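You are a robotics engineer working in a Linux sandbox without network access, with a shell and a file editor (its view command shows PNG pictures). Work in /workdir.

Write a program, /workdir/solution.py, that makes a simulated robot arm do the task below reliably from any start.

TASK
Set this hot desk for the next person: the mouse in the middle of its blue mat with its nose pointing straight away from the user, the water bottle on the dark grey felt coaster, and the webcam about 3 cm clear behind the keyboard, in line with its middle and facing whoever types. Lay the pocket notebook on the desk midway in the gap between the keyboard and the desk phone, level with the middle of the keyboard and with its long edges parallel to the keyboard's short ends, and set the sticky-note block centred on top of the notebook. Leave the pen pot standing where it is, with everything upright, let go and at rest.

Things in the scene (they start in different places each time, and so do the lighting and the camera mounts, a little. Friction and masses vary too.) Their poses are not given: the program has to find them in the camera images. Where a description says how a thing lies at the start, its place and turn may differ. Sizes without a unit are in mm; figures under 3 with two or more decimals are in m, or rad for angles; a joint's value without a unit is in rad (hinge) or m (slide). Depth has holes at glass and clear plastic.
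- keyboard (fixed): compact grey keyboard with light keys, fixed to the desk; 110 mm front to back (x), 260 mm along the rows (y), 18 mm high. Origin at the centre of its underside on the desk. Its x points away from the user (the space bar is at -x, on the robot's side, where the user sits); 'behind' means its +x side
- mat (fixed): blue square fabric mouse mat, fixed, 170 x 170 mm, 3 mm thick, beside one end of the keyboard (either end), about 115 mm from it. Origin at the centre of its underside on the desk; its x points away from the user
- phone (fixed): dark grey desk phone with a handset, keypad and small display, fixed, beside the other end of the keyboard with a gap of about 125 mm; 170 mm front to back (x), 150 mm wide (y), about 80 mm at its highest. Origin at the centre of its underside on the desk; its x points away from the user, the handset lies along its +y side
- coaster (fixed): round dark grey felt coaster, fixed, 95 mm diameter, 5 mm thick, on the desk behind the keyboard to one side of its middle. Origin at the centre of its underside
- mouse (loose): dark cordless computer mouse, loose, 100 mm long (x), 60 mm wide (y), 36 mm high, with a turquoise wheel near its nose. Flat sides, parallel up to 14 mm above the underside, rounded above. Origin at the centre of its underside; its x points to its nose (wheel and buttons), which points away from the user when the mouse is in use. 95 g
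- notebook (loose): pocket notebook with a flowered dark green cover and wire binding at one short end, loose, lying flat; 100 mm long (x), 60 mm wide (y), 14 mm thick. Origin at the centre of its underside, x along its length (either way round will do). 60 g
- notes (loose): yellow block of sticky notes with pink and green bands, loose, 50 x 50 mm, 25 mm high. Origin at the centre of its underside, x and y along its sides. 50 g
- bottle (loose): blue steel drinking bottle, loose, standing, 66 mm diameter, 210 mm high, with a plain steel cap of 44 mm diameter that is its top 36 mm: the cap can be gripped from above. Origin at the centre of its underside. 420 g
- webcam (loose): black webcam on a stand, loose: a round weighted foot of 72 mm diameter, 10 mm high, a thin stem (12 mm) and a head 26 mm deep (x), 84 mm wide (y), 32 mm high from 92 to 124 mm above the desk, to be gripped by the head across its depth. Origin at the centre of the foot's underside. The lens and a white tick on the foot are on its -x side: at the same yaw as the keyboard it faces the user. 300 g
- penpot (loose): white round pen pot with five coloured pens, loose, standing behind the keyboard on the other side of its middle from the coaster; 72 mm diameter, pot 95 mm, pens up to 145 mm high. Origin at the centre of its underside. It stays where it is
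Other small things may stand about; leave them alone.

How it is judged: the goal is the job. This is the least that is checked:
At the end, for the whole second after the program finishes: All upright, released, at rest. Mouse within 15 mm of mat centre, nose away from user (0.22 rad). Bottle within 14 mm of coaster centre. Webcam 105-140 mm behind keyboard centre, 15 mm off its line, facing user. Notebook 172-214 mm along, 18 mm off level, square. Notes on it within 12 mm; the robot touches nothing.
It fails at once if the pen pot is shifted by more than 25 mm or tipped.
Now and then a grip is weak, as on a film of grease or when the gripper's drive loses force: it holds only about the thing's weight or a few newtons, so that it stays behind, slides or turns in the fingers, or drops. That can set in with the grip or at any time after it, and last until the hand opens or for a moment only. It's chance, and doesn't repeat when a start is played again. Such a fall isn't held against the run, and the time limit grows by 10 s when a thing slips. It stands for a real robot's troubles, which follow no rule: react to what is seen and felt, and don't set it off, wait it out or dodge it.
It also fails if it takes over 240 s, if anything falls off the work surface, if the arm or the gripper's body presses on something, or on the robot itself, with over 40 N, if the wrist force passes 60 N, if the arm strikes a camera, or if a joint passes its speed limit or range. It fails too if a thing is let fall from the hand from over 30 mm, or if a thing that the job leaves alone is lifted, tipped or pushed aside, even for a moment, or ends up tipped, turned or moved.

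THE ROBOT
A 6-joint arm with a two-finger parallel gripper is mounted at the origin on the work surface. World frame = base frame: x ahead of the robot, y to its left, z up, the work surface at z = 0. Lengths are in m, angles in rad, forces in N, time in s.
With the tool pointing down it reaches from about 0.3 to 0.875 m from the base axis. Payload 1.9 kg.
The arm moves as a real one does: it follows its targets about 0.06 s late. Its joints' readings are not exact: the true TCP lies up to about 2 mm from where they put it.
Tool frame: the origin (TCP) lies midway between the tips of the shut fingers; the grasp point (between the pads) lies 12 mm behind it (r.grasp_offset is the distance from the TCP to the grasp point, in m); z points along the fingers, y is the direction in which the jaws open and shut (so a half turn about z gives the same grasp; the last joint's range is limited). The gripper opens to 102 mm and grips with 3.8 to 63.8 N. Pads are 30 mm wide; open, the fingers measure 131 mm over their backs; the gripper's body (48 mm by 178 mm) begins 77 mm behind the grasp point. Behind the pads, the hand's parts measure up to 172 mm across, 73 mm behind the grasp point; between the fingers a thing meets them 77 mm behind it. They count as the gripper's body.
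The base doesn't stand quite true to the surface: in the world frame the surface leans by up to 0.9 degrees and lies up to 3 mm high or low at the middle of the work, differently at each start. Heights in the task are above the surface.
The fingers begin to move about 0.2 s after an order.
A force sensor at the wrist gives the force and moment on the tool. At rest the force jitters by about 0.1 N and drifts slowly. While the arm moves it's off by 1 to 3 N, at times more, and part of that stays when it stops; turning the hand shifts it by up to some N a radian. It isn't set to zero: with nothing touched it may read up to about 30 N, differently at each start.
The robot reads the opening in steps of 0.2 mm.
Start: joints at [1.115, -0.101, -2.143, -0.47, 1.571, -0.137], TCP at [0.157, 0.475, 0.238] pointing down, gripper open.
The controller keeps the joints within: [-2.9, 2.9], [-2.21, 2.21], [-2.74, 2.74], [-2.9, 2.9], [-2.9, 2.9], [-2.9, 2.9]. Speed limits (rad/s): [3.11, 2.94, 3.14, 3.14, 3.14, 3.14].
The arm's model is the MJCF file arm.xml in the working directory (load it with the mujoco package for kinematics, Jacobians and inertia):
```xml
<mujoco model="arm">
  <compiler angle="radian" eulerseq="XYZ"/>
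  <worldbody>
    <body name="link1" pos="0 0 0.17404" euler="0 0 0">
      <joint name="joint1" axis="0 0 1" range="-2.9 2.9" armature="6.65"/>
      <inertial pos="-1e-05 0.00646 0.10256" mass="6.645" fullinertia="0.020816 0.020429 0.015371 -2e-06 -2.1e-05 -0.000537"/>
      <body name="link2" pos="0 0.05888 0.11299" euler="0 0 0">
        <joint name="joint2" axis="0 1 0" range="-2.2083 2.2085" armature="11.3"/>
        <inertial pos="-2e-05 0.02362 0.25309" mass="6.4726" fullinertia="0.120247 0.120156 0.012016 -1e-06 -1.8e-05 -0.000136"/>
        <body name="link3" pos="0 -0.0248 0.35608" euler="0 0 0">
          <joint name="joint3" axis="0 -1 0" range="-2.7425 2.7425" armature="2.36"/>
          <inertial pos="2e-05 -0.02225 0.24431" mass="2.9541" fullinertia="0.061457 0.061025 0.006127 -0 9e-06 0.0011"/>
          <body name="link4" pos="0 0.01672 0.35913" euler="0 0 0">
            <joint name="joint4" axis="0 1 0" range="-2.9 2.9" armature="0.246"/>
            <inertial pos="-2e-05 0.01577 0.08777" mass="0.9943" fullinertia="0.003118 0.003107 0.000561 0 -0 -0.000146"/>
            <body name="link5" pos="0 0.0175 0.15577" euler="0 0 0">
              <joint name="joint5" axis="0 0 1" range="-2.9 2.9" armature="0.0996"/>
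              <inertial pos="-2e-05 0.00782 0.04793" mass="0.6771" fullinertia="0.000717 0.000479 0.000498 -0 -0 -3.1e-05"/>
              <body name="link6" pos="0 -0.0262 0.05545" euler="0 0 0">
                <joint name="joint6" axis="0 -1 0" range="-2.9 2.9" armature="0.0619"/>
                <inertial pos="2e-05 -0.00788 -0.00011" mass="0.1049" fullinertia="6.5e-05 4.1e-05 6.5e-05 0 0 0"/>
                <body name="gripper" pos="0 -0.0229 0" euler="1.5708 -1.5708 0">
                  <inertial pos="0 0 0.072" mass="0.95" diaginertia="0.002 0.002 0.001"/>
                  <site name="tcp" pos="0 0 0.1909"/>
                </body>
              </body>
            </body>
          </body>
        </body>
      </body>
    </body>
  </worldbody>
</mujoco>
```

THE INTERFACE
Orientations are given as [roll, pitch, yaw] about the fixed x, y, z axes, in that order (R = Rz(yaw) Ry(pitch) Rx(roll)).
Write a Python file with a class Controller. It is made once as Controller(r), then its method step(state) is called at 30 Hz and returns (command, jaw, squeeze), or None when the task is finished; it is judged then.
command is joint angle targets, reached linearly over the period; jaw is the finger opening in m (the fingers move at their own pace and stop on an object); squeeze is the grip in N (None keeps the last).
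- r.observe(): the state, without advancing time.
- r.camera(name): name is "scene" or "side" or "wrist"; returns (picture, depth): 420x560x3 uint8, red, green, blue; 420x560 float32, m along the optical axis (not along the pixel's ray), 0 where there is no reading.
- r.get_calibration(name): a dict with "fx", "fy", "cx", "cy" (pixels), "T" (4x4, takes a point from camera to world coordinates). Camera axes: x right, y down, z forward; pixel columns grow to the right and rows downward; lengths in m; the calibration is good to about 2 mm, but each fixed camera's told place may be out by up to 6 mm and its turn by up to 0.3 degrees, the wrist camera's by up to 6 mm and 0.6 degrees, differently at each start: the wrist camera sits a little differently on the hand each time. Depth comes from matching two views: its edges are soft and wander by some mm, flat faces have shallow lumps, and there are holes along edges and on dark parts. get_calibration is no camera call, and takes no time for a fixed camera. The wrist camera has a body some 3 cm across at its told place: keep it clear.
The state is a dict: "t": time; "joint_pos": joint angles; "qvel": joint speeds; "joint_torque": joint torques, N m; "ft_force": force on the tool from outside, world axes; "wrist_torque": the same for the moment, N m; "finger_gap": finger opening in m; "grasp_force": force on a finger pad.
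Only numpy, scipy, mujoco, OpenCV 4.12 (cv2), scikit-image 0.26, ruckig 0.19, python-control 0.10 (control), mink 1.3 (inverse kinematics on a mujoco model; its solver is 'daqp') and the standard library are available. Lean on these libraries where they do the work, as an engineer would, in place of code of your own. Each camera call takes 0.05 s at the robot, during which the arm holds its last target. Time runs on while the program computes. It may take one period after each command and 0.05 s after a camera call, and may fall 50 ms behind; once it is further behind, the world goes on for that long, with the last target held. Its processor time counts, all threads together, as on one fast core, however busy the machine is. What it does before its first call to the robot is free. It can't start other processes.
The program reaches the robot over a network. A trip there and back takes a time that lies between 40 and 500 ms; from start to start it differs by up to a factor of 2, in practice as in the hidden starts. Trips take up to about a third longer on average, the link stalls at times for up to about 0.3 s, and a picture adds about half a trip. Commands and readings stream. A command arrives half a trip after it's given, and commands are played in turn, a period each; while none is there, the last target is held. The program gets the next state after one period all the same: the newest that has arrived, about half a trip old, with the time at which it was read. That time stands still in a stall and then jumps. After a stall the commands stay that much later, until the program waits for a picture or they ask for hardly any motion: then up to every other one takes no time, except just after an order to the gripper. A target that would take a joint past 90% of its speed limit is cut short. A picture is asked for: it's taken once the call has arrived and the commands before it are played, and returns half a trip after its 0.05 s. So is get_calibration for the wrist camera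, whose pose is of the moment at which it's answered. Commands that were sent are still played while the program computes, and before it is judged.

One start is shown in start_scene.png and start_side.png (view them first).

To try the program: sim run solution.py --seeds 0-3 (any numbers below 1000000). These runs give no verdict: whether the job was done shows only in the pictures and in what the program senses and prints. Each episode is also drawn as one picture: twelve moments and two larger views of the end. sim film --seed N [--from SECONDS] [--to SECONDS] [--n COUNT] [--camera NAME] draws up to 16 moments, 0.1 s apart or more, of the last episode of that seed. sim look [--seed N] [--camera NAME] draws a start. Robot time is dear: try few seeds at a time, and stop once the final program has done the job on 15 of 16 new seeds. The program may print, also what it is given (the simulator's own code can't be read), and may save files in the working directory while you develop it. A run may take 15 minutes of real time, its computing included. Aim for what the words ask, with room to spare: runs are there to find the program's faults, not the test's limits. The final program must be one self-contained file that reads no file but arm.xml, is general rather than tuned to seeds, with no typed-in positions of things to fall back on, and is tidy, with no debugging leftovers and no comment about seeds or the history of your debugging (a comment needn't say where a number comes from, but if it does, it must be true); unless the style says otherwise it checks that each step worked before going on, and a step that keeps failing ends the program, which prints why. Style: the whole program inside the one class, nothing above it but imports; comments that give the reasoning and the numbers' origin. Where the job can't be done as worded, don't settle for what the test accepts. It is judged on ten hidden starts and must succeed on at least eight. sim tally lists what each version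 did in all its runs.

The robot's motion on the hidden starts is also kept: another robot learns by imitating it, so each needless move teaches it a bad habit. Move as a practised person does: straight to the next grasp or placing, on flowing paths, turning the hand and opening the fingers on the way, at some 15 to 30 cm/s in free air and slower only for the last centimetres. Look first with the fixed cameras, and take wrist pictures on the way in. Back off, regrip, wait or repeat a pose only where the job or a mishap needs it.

View /workdir/start_scene.png

View /workdir/start_side.png

```bash
cd /workdir; ls -la; sim --help; sim run --help; sim film --help; sim look --help; nproc; python -V; cat arm.xml | head -5
```

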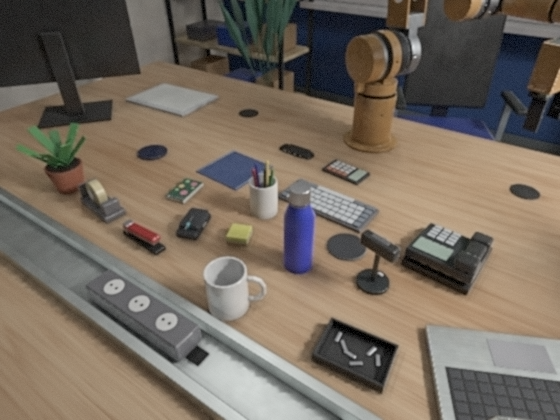

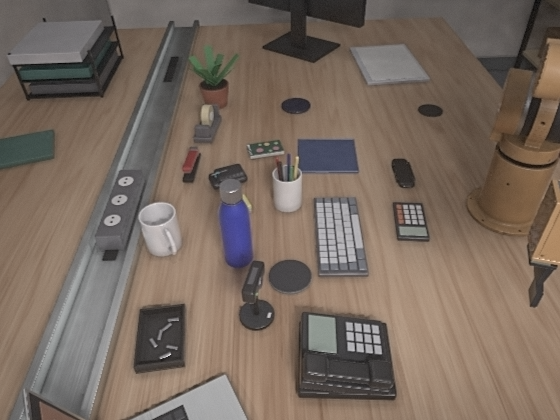

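```text
total 664
drwxr-xr-x  3 agent agent   4096 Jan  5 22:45 .
drwxr-xr-x 23 root  root    4096 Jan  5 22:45 ..
-rw-r--r--  1 agent agent   2091 Jan  1  1970 arm.xml
drwxr-xr-x  2 agent agent   4096 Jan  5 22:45 pics
-rw-r--r--  1 agent agent 349244 Jan  1  1970 start_scene.png
-rw-r--r--  1 agent agent 311132 Jan  1  1970 start_side.png
usage: sim [-h] {run,look,film,tally} ...

positional arguments:
  {run,look,film,tally}

options:
  -h, --help            show this help message and exit
usage: sim run [-h] [--seeds SEEDS] [--film] program

positional arguments:
  program

options:
  -h, --help     show this help message and exit
  --seeds SEEDS
  --film
usage: sim film [-h] [--seed SEED] [--from START] [--to STOP] [--n N]
                [--camera CAMERA]

options:
  -h, --help       show this help message and exit
  --seed SEED
  --from START
  --to STOP
  --n N
  --camera CAMERA
usage: sim look [-h] [--seed SEED] [--camera CAMERA]

options:
  -h, --help       show this help message and exit
  --seed SEED
  --camera CAMERA
4
Python 3.13.15
<mujoco model="arm">
  <compiler angle="radian" eulerseq="XYZ"/>
  <worldbody>
    <body name="link1" pos="0 0 0.17404" euler="0 0 0">
      <joint name="joint1" axis="0 0 1" range="-2.9 2.9" armature="6.65"/>
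```

```bash
cd /workdir; mkdir -p data; cat > cap.py <<'E'
import numpy as np, pickle, time, os
class Controller:
    def __init__(s,r):
        s.r=r
        print([a for a in dir(r) if not a.startswith('_')], r.grasp_offset)
    def step(s,st):
        d={'st':st}
        for n in ('scene','side','wrist'):
            t=s.r.observe()['t']
            d[n]=s.r.camera(n)+(s.r.get_calibration(n),)
            print(n,t,s.r.observe()['t'])
        f='data/c_%d.pkl'%time.time_ns()
        pickle.dump(d,open(f,'wb')); print(f)
        return None
E
time sim run cap.py --seeds 0-11; ls data pics
```

```text
seed 0: ran (3.01 s)
  peaks (forces smoothed over 0.04 s; joint_speed as a share of its limit): {'wrist_N': 0.01, 'joint_speed': 0.0}
  printed:
    ['Unreachable', 'camera', 'get_calibration', 'grasp_offset', 'observe'] 0.0115
    scene 0.0 0.3333
    side 0.3333 0.8
    wrist 0.8 1.5667
    data/c_1799215158259508821.pkl
seed 1: ran (3.06 s)
  peaks (forces smoothed over 0.04 s; joint_speed as a share of its limit): {'wrist_N': 0.02, 'joint_speed': 0.0}
  printed:
    ['Unreachable', 'camera', 'get_calibration', 'grasp_offset', 'observe'] 0.0115
    scene 0.0 0.3417
    side 0.3417 0.825
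    wrist 0.825 1.6167
    data/c_1799215158270594471.pkl
seed 2: ran (2.94 s)
  peaks (forces smoothed over 0.04 s; joint_speed as a share of its limit): {'wrist_N': 0.03, 'joint_speed': 0.0}
  printed:
    ['Unreachable', 'camera', 'get_calibration', 'grasp_offset', 'observe'] 0.0115
    scene 0.0 0.3167
    side 0.3167 0.7833
    wrist 0.7833 1.5083
    data/c_1799215158130664229.pkl
seed 3: ran (3.7 s)
  peaks (forces smoothed over 0.04 s; joint_speed as a share of its limit): {'wrist_N': 0.02, 'joint_speed': 0.0}
  printed:
    ['Unreachable', 'camera', 'get_calibration', 'grasp_offset', 'observe'] 0.0115
    scene 0.0 0.45
    side 0.45 1.125
    wrist 1.125 2.2
    data/c_1799215158473843028.pkl
seed 4: ran (3.89 s)
  peaks (forces smoothed over 0.04 s; joint_speed as a share of its limit): {'wrist_N': 0.02, 'joint_speed': 0.0}
  printed:
    ['Unreachable', 'camera', 'get_calibration', 'grasp_offset', 'observe'] 0.0115
    scene 0.0 0.5
    side 0.5 1.2167
    wrist 1.2167 2.3667
    data/c_1799215163123612171.pkl
seed 5: ran (3.96 s)
  peaks (forces smoothed over 0.04 s; joint_speed as a share of its limit): {'wrist_N': 0.03, 'joint_speed': 0.0}
  printed:
    ['Unreachable', 'camera', 'get_calibration', 'grasp_offset', 'observe'] 0.0115
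    scene 0.0 0.5
    side 0.5 1.25
    wrist 1.25 2.4333
    data/c_1799215163227333505.pkl
seed 6: ran (3.63 s)
  peaks (forces smoothed over 0.04 s; joint_speed as a share of its limit): {'wrist_N': 0.02, 'joint_speed': 0.0}
  printed:
    ['Unreachable', 'camera', 'get_calibration', 'grasp_offset', 'observe'] 0.0115
    scene 0.0 0.4333
    side 0.4333 1.0833
    wrist 1.0833 2.1333
    data/c_1799215162995386589.pkl
seed 7: ran (2.88 s)
  peaks (forces smoothed over 0.04 s; joint_speed as a share of its limit): {'wrist_N': 0.02, 'joint_speed': 0.0}
  printed:
    ['Unreachable', 'camera', 'get_calibration', 'grasp_offset', 'observe'] 0.0115
    scene 0.0 0.3083
    side 0.3083 0.75
    wrist 0.75 1.4583
    data/c_1799215163202711407.pkl
seed 8: ran (3.15 s)
  peaks (forces smoothed over 0.04 s; joint_speed as a share of its limit): {'wrist_N': 0.02, 'joint_speed': 0.0}
  printed:
    ['Unreachable', 'camera', 'get_calibration', 'grasp_offset', 'observe'] 0.0115
    scene 0.0 0.375
    side 0.375 0.8833
    wrist 0.8833 1.7
    data/c_1799215167546486178.pkl
seed 9: ran (3.05 s)
  peaks (forces smoothed over 0.04 s; joint_speed as a share of its limit): {'wrist_N': 0.02, 'joint_speed': 0.0}
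  printed:
    ['Unreachable', 'camera', 'get_calibration', 'grasp_offset', 'observe'] 0.0115
    scene 0.0 0.3417
    side 0.3417 0.825
    wrist 0.825 1.6083
    data/c_1799215167609233154.pkl
seed 10: ran (3.81 s)
  peaks (forces smoothed over 0.04 s; joint_speed as a share of its limit): {'wrist_N': 0.02, 'joint_speed': 0.0}
  printed:
    ['Unreachable', 'camera', 'get_calibration', 'grasp_offset', 'observe'] 0.0115
    scene 0.0 0.475
    side 0.475 1.1667
    wrist 1.1667 2.3
    data/c_1799215167873637858.pkl
seed 11: ran (3.74 s)
  peaks (forces smoothed over 0.04 s; joint_speed as a share of its limit): {'wrist_N': 0.02, 'joint_speed': 0.0}
  printed:
    ['Unreachable', 'camera', 'get_calibration', 'grasp_offset', 'observe'] 0.0115
    scene 0.0 0.45
    side 0.45 1.1167
    wrist 1.1167 2.2333
    data/c_1799215167880259598.pkl
12 run
data:
c_1799215158130664229.pkl
c_1799215158259508821.pkl
c_1799215158270594471.pkl
c_1799215158473843028.pkl
c_1799215162995386589.pkl
c_1799215163123612171.pkl
c_1799215163202711407.pkl
c_1799215163227333505.pkl
c_1799215167546486178.pkl
c_1799215167609233154.pkl
c_1799215167873637858.pkl
c_1799215167880259598.pkl

pics:

real	0m14.640s
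user	0m0.028s
sys	0m0.013s
```

```bash
cd /workdir/data; i=0; for f in 158259508821 158270594471 158130664229 158473843028 163123612171 163227333505 162995386589 163202711407 167546486178 167609233154 167873637858 167880259598; do mv c_1799215$f.pkl s$i.pkl; i=$((i+1)); done; cd ..
cat > v.py <<'E'
import pickle,numpy as np,cv2
np.set_printoptions(precision=4,suppress=True)
D=[pickle.load(open(f'data/s{i}.pkl','rb')) for i in range(12)]
print(D[0]['st'])
for d in D[:3]:
  for n in('scene','side','wrist'): print(n,d[n][2])
for n in('scene','side'):
  cv2.imwrite(f'pics/{n}.png',np.vstack([np.hstack([D[3*j+i][n][0] for i in range(3)]) for j in range(4)])[...,::-1])
d=D[0]
cv2.imwrite('pics/d.png',np.vstack([np.hstack([d[n][0][...,::-1] for n in('scene','side','wrist')]),np.hstack([cv2.applyColorMap((d[n][1]*500%256).astype('u1'),cv2.COLORMAP_JET)*(d[n][1]>0)[...,None].astype('u1') for n in('scene','side','wrist')])]))
import mujoco
m=mujoco.MjModel.from_xml_path('arm.xml');dd=mujoco.MjData(m)
for d in D[:4]:
  dd.qpos[:]=d['st']['joint_pos'];mujoco.mj_forward(m,dd);T=np.eye(4);T[:3,:3]=dd.site_xmat[0].reshape(3,3);T[:3,3]=dd.site_xpos[0];print(T);print(np.linalg.inv(T)@d['wrist'][2]['T'])
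E
python v.py
```

View /workdir/pics/scene.png

View /workdir/pics/side.png

View /workdir/pics/d.png

```text
{'t': 0.0, 'joint_pos': array([ 1.115 , -0.1009, -2.1434, -0.4698,  1.5708, -0.137 ]), 'qvel': array([ 0.0004, -0.0003, -0.001 ,  0.0002, -0.0006, -0.0003]), 'joint_torque': array([ -0.0007, -15.9554,  19.2278,  -4.4966,  -0.0075,   0.0045]), 'ft_force': array([ 2.9501,  5.4998, -9.2014]), 'wrist_torque': array([ 0.138 , -0.1748, -0.0593]), 'grasp_force': 0.0, 'finger_gap': 0.10203000000000001}
scene {'fx': 399.29825019770027, 'fy': 399.29825019770027, 'cx': 282.0245041939846, 'cy': 206.03365835972775, 'T': array([[-0.5757,  0.5091, -0.6398,  1.2074],
       [ 0.8175,  0.373 , -0.4387,  0.4625],
       [ 0.0153, -0.7757, -0.631 ,  0.6792],
       [ 0.    ,  0.    ,  0.    ,  1.    ]])}
side {'fx': 471.50106999274027, 'fy': 471.50106999274027, 'cx': 284.12660985317746, 'cy': 208.2827063710335, 'T': array([[-0.9999, -0.0128, -0.0106,  0.5773],
       [-0.0005,  0.6602, -0.7511,  0.8554],
       [ 0.0167, -0.751 , -0.6601,  0.7904],
       [ 0.    ,  0.    ,  0.    ,  1.    ]])}
wrist {'fx': 388.11142718262744, 'fy': 388.11142718262744, 'cx': 274.1487104440303, 'cy': 209.53857541181983, 'T': array([[ 0.9498, -0.2998, -0.0897,  0.1871],
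       [-0.3129, -0.911 , -0.2686,  0.5507],
       [-0.0012,  0.2832, -0.9591,  0.4083],
       [ 0.    ,  0.    ,  0.    ,  1.    ]])}
scene {'fx': 399.29825019770027, 'fy': 399.29825019770027, 'cx': 282.0245041939846, 'cy': 206.03365835972775, 'T': array([[-0.5479,  0.5025, -0.6688,  1.2178],
       [ 0.8364,  0.3417, -0.4285,  0.4472],
       [ 0.0132, -0.7942, -0.6075,  0.6259],
       [ 0.    ,  0.    ,  0.    ,  1.    ]])}
side {'fx': 471.50106999274027, 'fy': 471.50106999274027, 'cx': 284.12660985317746, 'cy': 208.2827063710335, 'T': array([[-0.9995,  0.024 , -0.0216,  0.5865],
       [ 0.032 ,  0.658 , -0.7523,  0.877 ],
       [-0.0038, -0.7526, -0.6585,  0.7938],
       [ 0.    ,  0.    ,  0.    ,  1.    ]])}
wrist {'fx': 388.11142718262744, 'fy': 388.11142718262744, 'cx': 274.1487104440303, 'cy': 209.53857541181983, 'T': array([[ 0.9498, -0.2998, -0.0897,  0.1871],
       [-0.3129, -0.911 , -0.2686,  0.5507],
       [-0.0012,  0.2832, -0.9591,  0.4083],
       [ 0.    ,  0.    ,  0.    ,  1.    ]])}
scene {'fx': 399.29825019770027, 'fy': 399.29825019770027, 'cx': 282.0245041939846, 'cy': 206.03365835972775, 'T': array([[-0.5726,  0.5159, -0.6372,  1.2248],
       [ 0.8198,  0.3489, -0.4542,  0.4674],
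       [-0.012 , -0.7824, -0.6227,  0.6647],
       [ 0.    ,  0.    ,  0.    ,  1.    ]])}
side {'fx': 471.50106999274027, 'fy': 471.50106999274027, 'cx': 284.12660985317746, 'cy': 208.2827063710335, 'T': array([[-0.9999, -0.0071,  0.0082,  0.5707],
       [-0.0108,  0.6703, -0.7421,  0.8717],
       [-0.0002, -0.7421, -0.6703,  0.8252],
       [ 0.    ,  0.    ,  0.    ,  1.    ]])}
wrist {'fx': 388.11142718262744, 'fy': 388.11142718262744, 'cx': 274.1487104440303, 'cy': 209.53857541181983, 'T': array([[ 0.9498, -0.2998, -0.0895,  0.187 ],
       [-0.3129, -0.9111, -0.2683,  0.5506],
       [-0.0011,  0.2828, -0.9592,  0.4086],
       [ 0.    ,  0.    ,  0.    ,  1.    ]])}
[[ 0.3134  0.9496 -0.0008  0.1565]
 [ 0.9496 -0.3134 -0.0017  0.4744]
 [-0.0019 -0.0003 -1.      0.2377]
 [ 0.      0.      0.      1.    ]]
[[ 0.0005 -0.9596 -0.2814  0.0818]
 [ 1.      0.0008 -0.0007  0.0051]
 [ 0.0009 -0.2814  0.9596 -0.1708]
 [ 0.      0.      0.      1.    ]]
[[ 0.3134  0.9496 -0.0009  0.1565]
 [ 0.9496 -0.3134 -0.0017  0.4744]
 [-0.0019 -0.0003 -1.      0.2377]
 [ 0.      0.      0.      1.    ]]
[[ 0.0006 -0.9596 -0.2814  0.0818]
 [ 1.      0.0008 -0.0007  0.0051]
 [ 0.0009 -0.2814  0.9596 -0.1708]
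 [ 0.      0.      0.      1.    ]]
[[ 0.3134  0.9496 -0.0007  0.1565]
 [ 0.9496 -0.3134 -0.0014  0.4744]
 [-0.0015 -0.0002 -1.      0.2379]
 [ 0.      0.      0.      1.    ]]
[[ 0.0006 -0.9596 -0.2814  0.0817]
 [ 1.      0.0008 -0.0007  0.0051]
 [ 0.0009 -0.2814  0.9596 -0.1708]
 [ 0.      0.      0.      1.    ]]
[[ 0.3134  0.9496 -0.0009  0.1565]
 [ 0.9496 -0.3134 -0.0017  0.4744]
 [-0.0019 -0.0003 -1.      0.2377]
 [ 0.      0.      0.      1.    ]]
[[ 0.0005 -0.9596 -0.2814  0.0818]
 [ 1.      0.0008 -0.0007  0.0051]
 [ 0.0009 -0.2814  0.9596 -0.1708]
 [ 0.      0.      0.      1.    ]]
```

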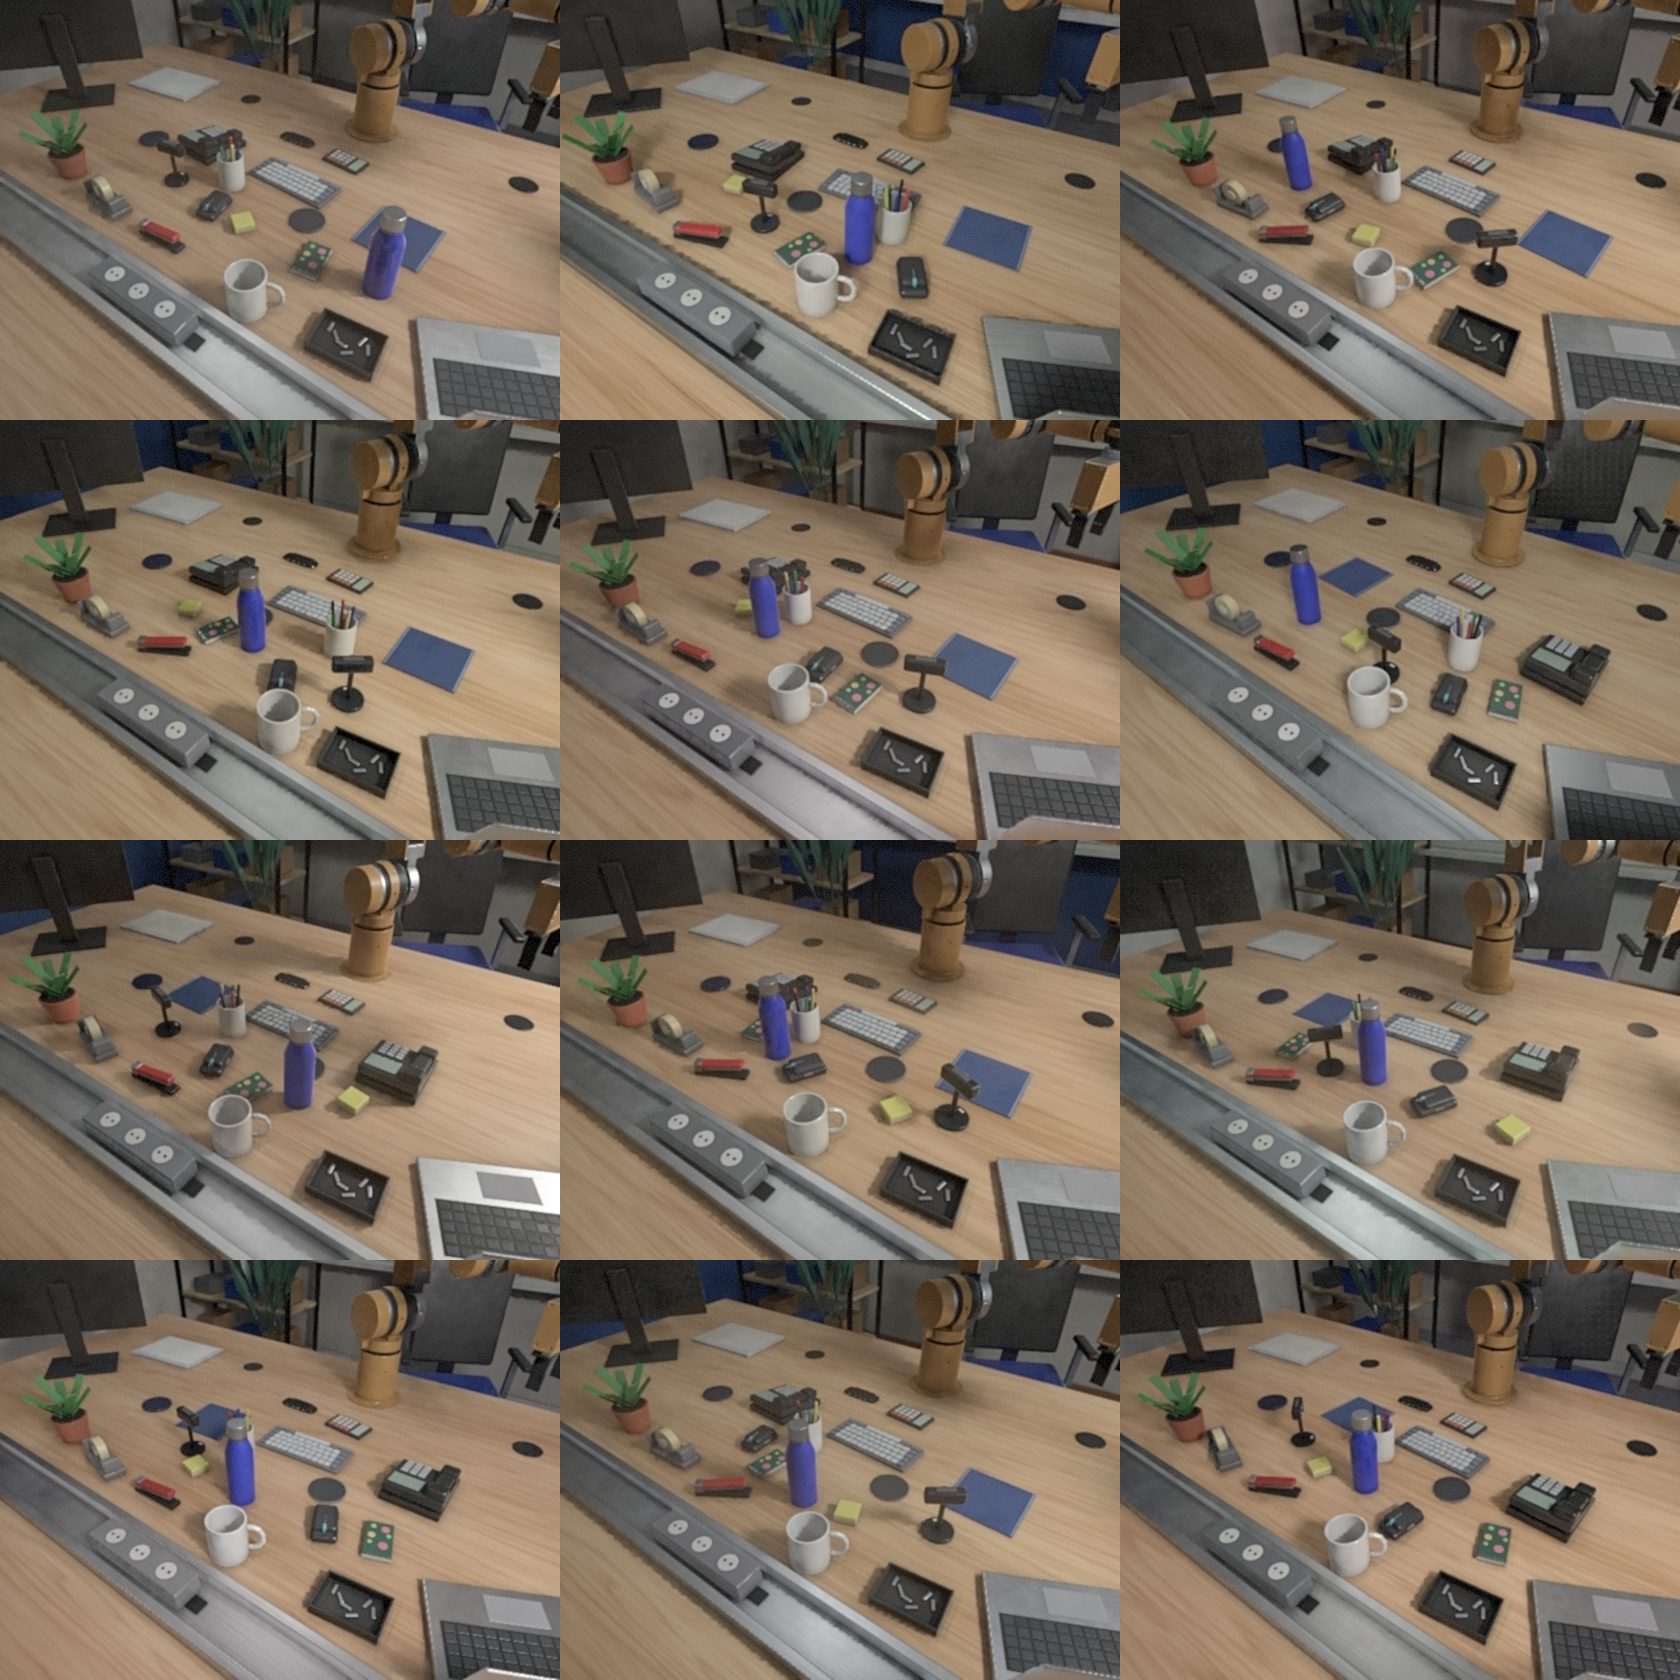

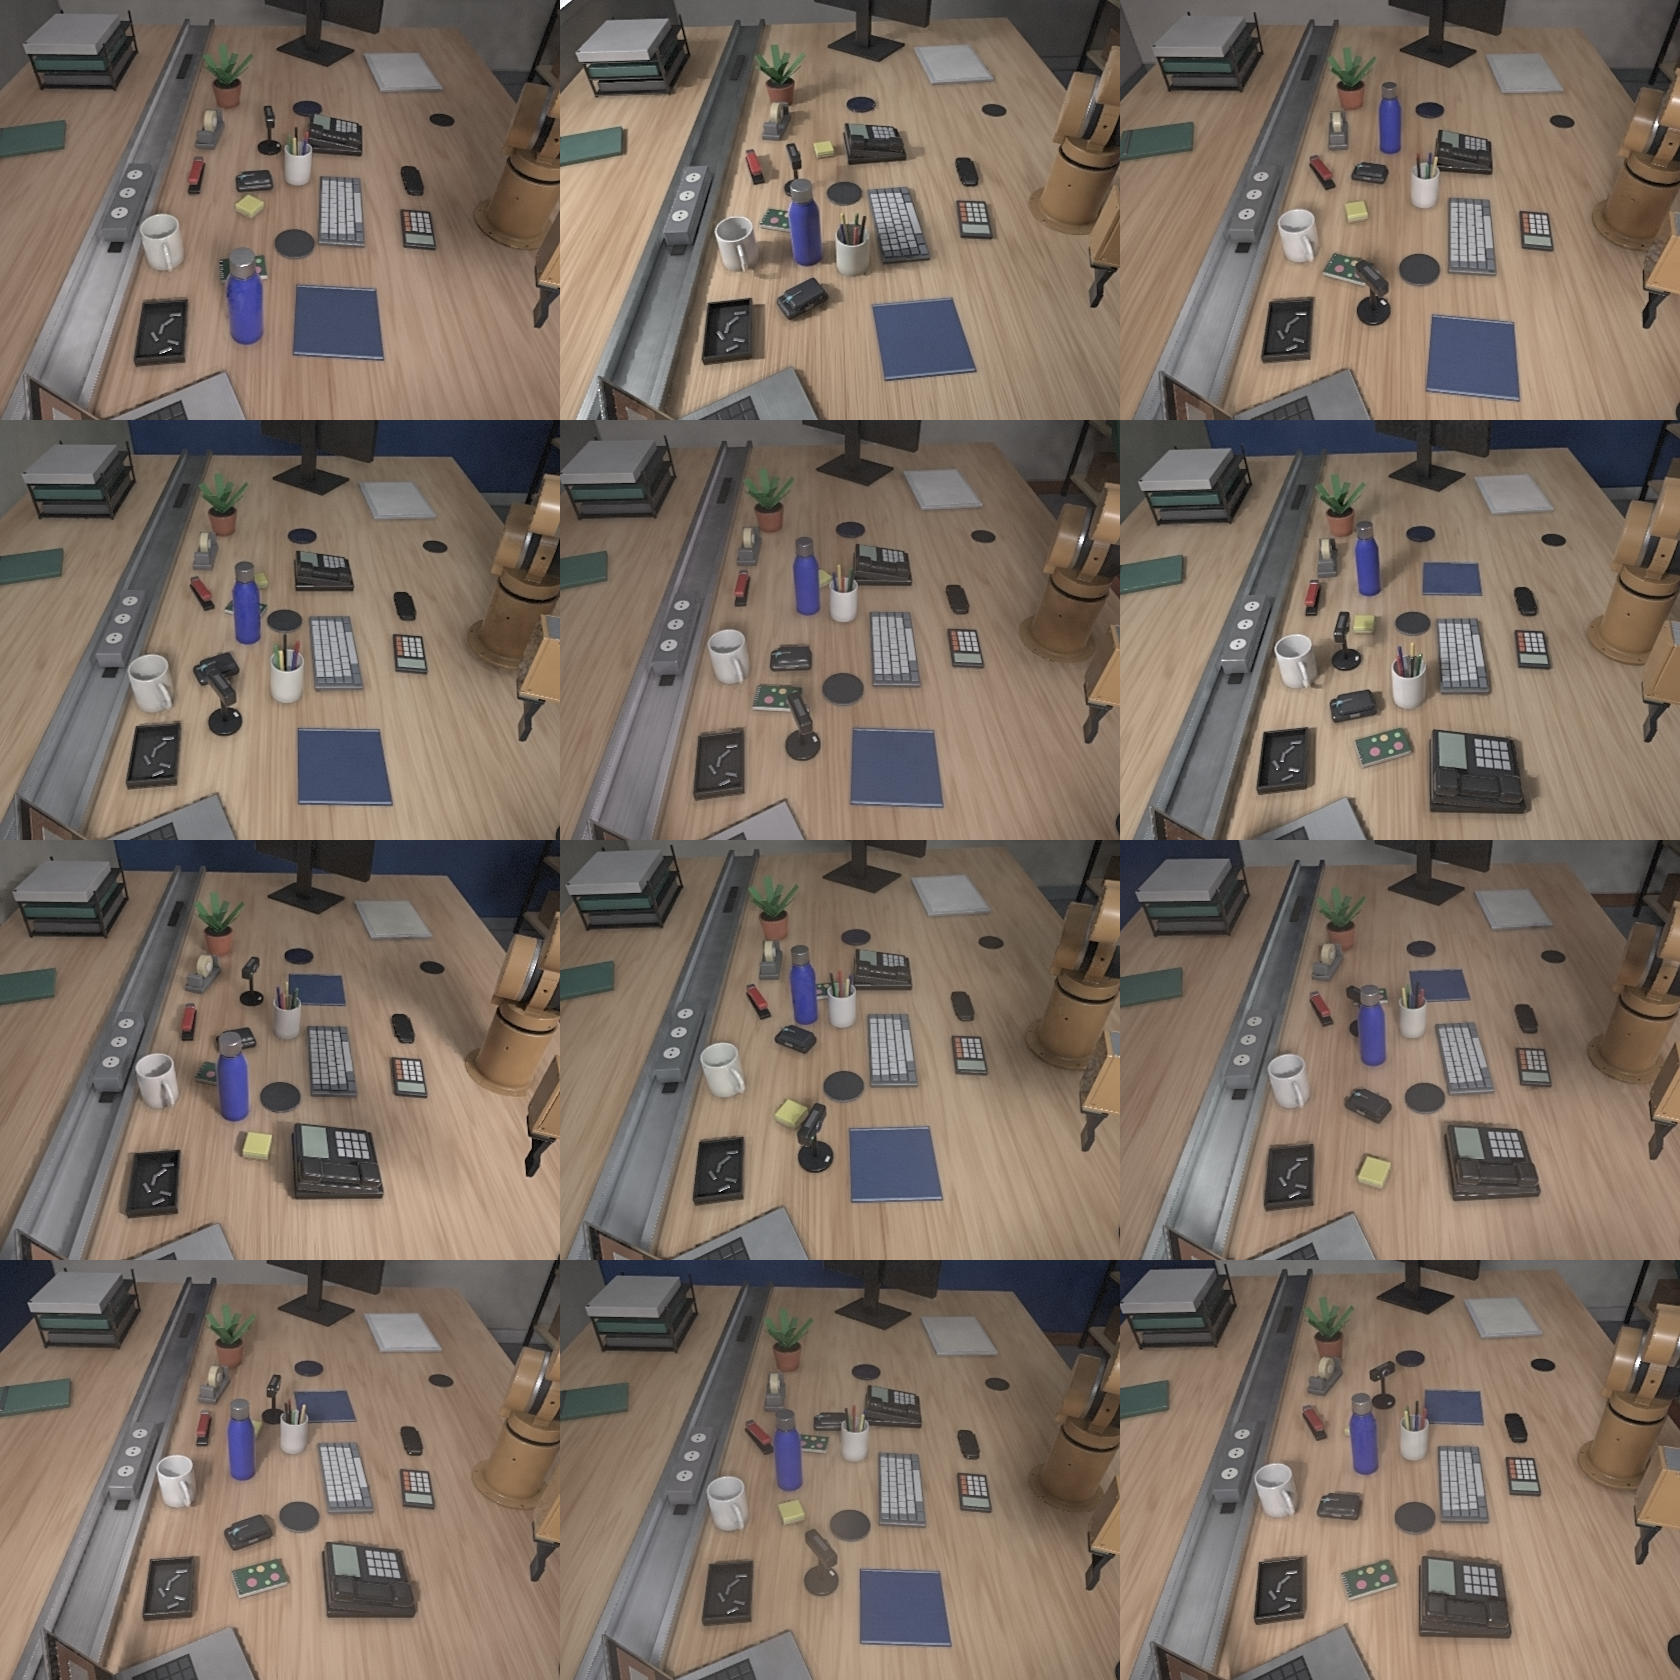

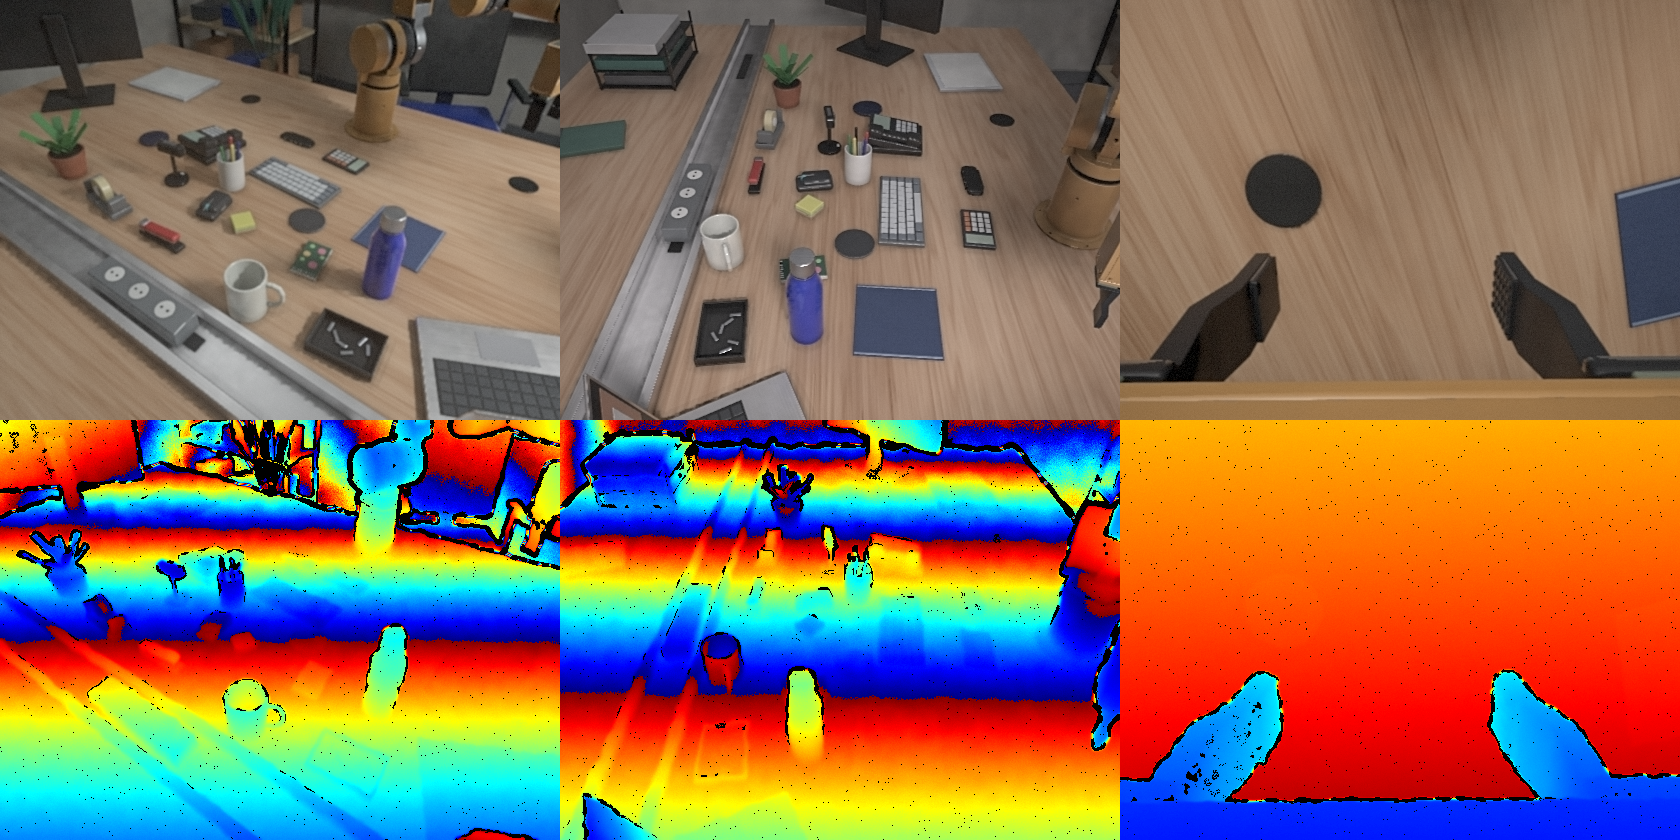

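```bash
cd /workdir; cat > v2.py <<'E'
import pickle,numpy as np,cv2
np.set_printoptions(precision=4,suppress=True)
def cloud(v):
    rgb,d,c=v; u,w=np.meshgrid(np.arange(560),np.arange(420))
    P=np.stack([(u-c['cx'])/c['fx']*d,(w-c['cy'])/c['fy']*d,d],-1)@c['T'][:3,:3].T+c['T'][:3,3]
    return P[d>0],rgb[d>0]
rows=[]
for i in range(12):
    D=pickle.load(open(f'data/s{i}.pkl','rb')); row=[]
    for n in('scene','side','wrist'):
        P,C=cloud(D[n]); k=(P[:,0]>.15)&(P[:,0]<.85)&(abs(P[:,1])<.55)&(P[:,2]<.3)
        if n!='wrist':P=P[k];C=C[k]
        A=np.c_[P[:,:2]-[.5,0],np.ones(len(P))];pl=np.zeros(3)
        for t in(.02,.008,.004,.003,.003):
            m=abs(P[:,2]-A@pl)<t;pl=np.linalg.lstsq(A[m],P[m,2],rcond=None)[0]
        h=P[:,2]-A@pl;print(i,n,pl,h[abs(h)<.006].std())
        if n=='wrist':continue
        o=np.argsort(h);ij=((np.array([.85,.55])-P[o,:2])/.0025).astype(int)
        im=np.zeros((281,441,3),'u1');H=im.copy();im[ij[:,0],ij[:,1]]=C[o,::-1]
        H[ij[:,0],ij[:,1]]=cv2.applyColorMap(np.clip((h[o]+.005)*5000,0,255).astype('u1'),cv2.COLORMAP_JET)[:,0]
        row+=[im,H]
    rows.append(np.hstack(row))
cv2.imwrite('pics/top.png',np.vstack(rows[:5]))
E
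python v2.py
```

View /workdir/pics/top.png

```text
0 scene [-0.0041  0.0126  0.0044] 0.0021902574903820277
0 side [-0.0042  0.0101  0.002 ] 0.002318752928210029
0 wrist [-0.0101  0.0087  0.0001] 0.0011139701162674826
1 scene [-0.0102  0.0026 -0.002 ] 0.002277896816419973
1 side [-0.0133 -0.0017 -0.0016] 0.002374283470611445
1 wrist [-0.0158 -0.0036  0.0013] 0.00118026522759838
2 scene [ 0.0036  0.0161 -0.0061] 0.0022619336358257708
2 side [ 0.0081  0.0126 -0.009 ] 0.002467546322791646
2 wrist [ 0.0068  0.0088 -0.0002] 0.0011711029448525678
3 scene [ 0.0173  0.0035 -0.0073] 0.0022368589960883108
3 side [ 0.0165 -0.0007 -0.0006] 0.002401619470948126
3 wrist [ 0.009   0.0027 -0.0021] 0.0011888377828698042
4 scene [-0.0099 -0.0004  0.0051] 0.002246957500099022
4 side [-0.0112 -0.0002 -0.0005] 0.0024081855448126166
4 wrist [-0.0129 -0.0055 -0.0024] 0.001173077462248051
5 scene [-0.0022  0.0115  0.0054] 0.0021613207967693523
5 side [ 0.0017  0.0154 -0.007 ] 0.002429181871899624
5 wrist [-0.0012  0.0131 -0.0046] 0.001009748570049523
6 scene [-0.0088  0.0022  0.0055] 0.0021593950045092347
6 side [-0.007   0.0009  0.0056] 0.0023557603932477175
6 wrist [-0.0167  0.0007  0.0064] 0.0009772784994892582
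7 scene [0.0048 0.0138 0.0002] 0.0021671839939125777
7 side [0.007  0.0126 0.0025] 0.002320522574760789
7 wrist [0.0056 0.0054 0.0052] 0.0011241848363931458
8 scene [-0.0013 -0.0049 -0.002 ] 0.002230325650467227
8 side [-0.0067 -0.004   0.0014] 0.002373770497798738
8 wrist [-0.0024 -0.0045  0.002 ] 0.0010003891258990136
9 scene [-0.0079 -0.001  -0.0008] 0.0022182966220138075
9 side [-0.0123 -0.0017 -0.0104] 0.00236455649407044
9 wrist [-0.0082  0.0001 -0.0008] 0.0009960938796943286
10 scene [-0.0057  0.0083 -0.0028] 0.002251325418434964
10 side [-0.0123  0.0095 -0.0031] 0.002429531875397914
10 wrist [-0.0158  0.0065 -0.002 ] 0.0011435887184695153
11 scene [ 0.0039 -0.0054 -0.0051] 0.0021896510377730984
11 side [ 0.0064 -0.0035 -0.0003] 0.0023288820459639644
11 wrist [ 0.0117 -0.009  -0.0011] 0.0009937883409348513
```

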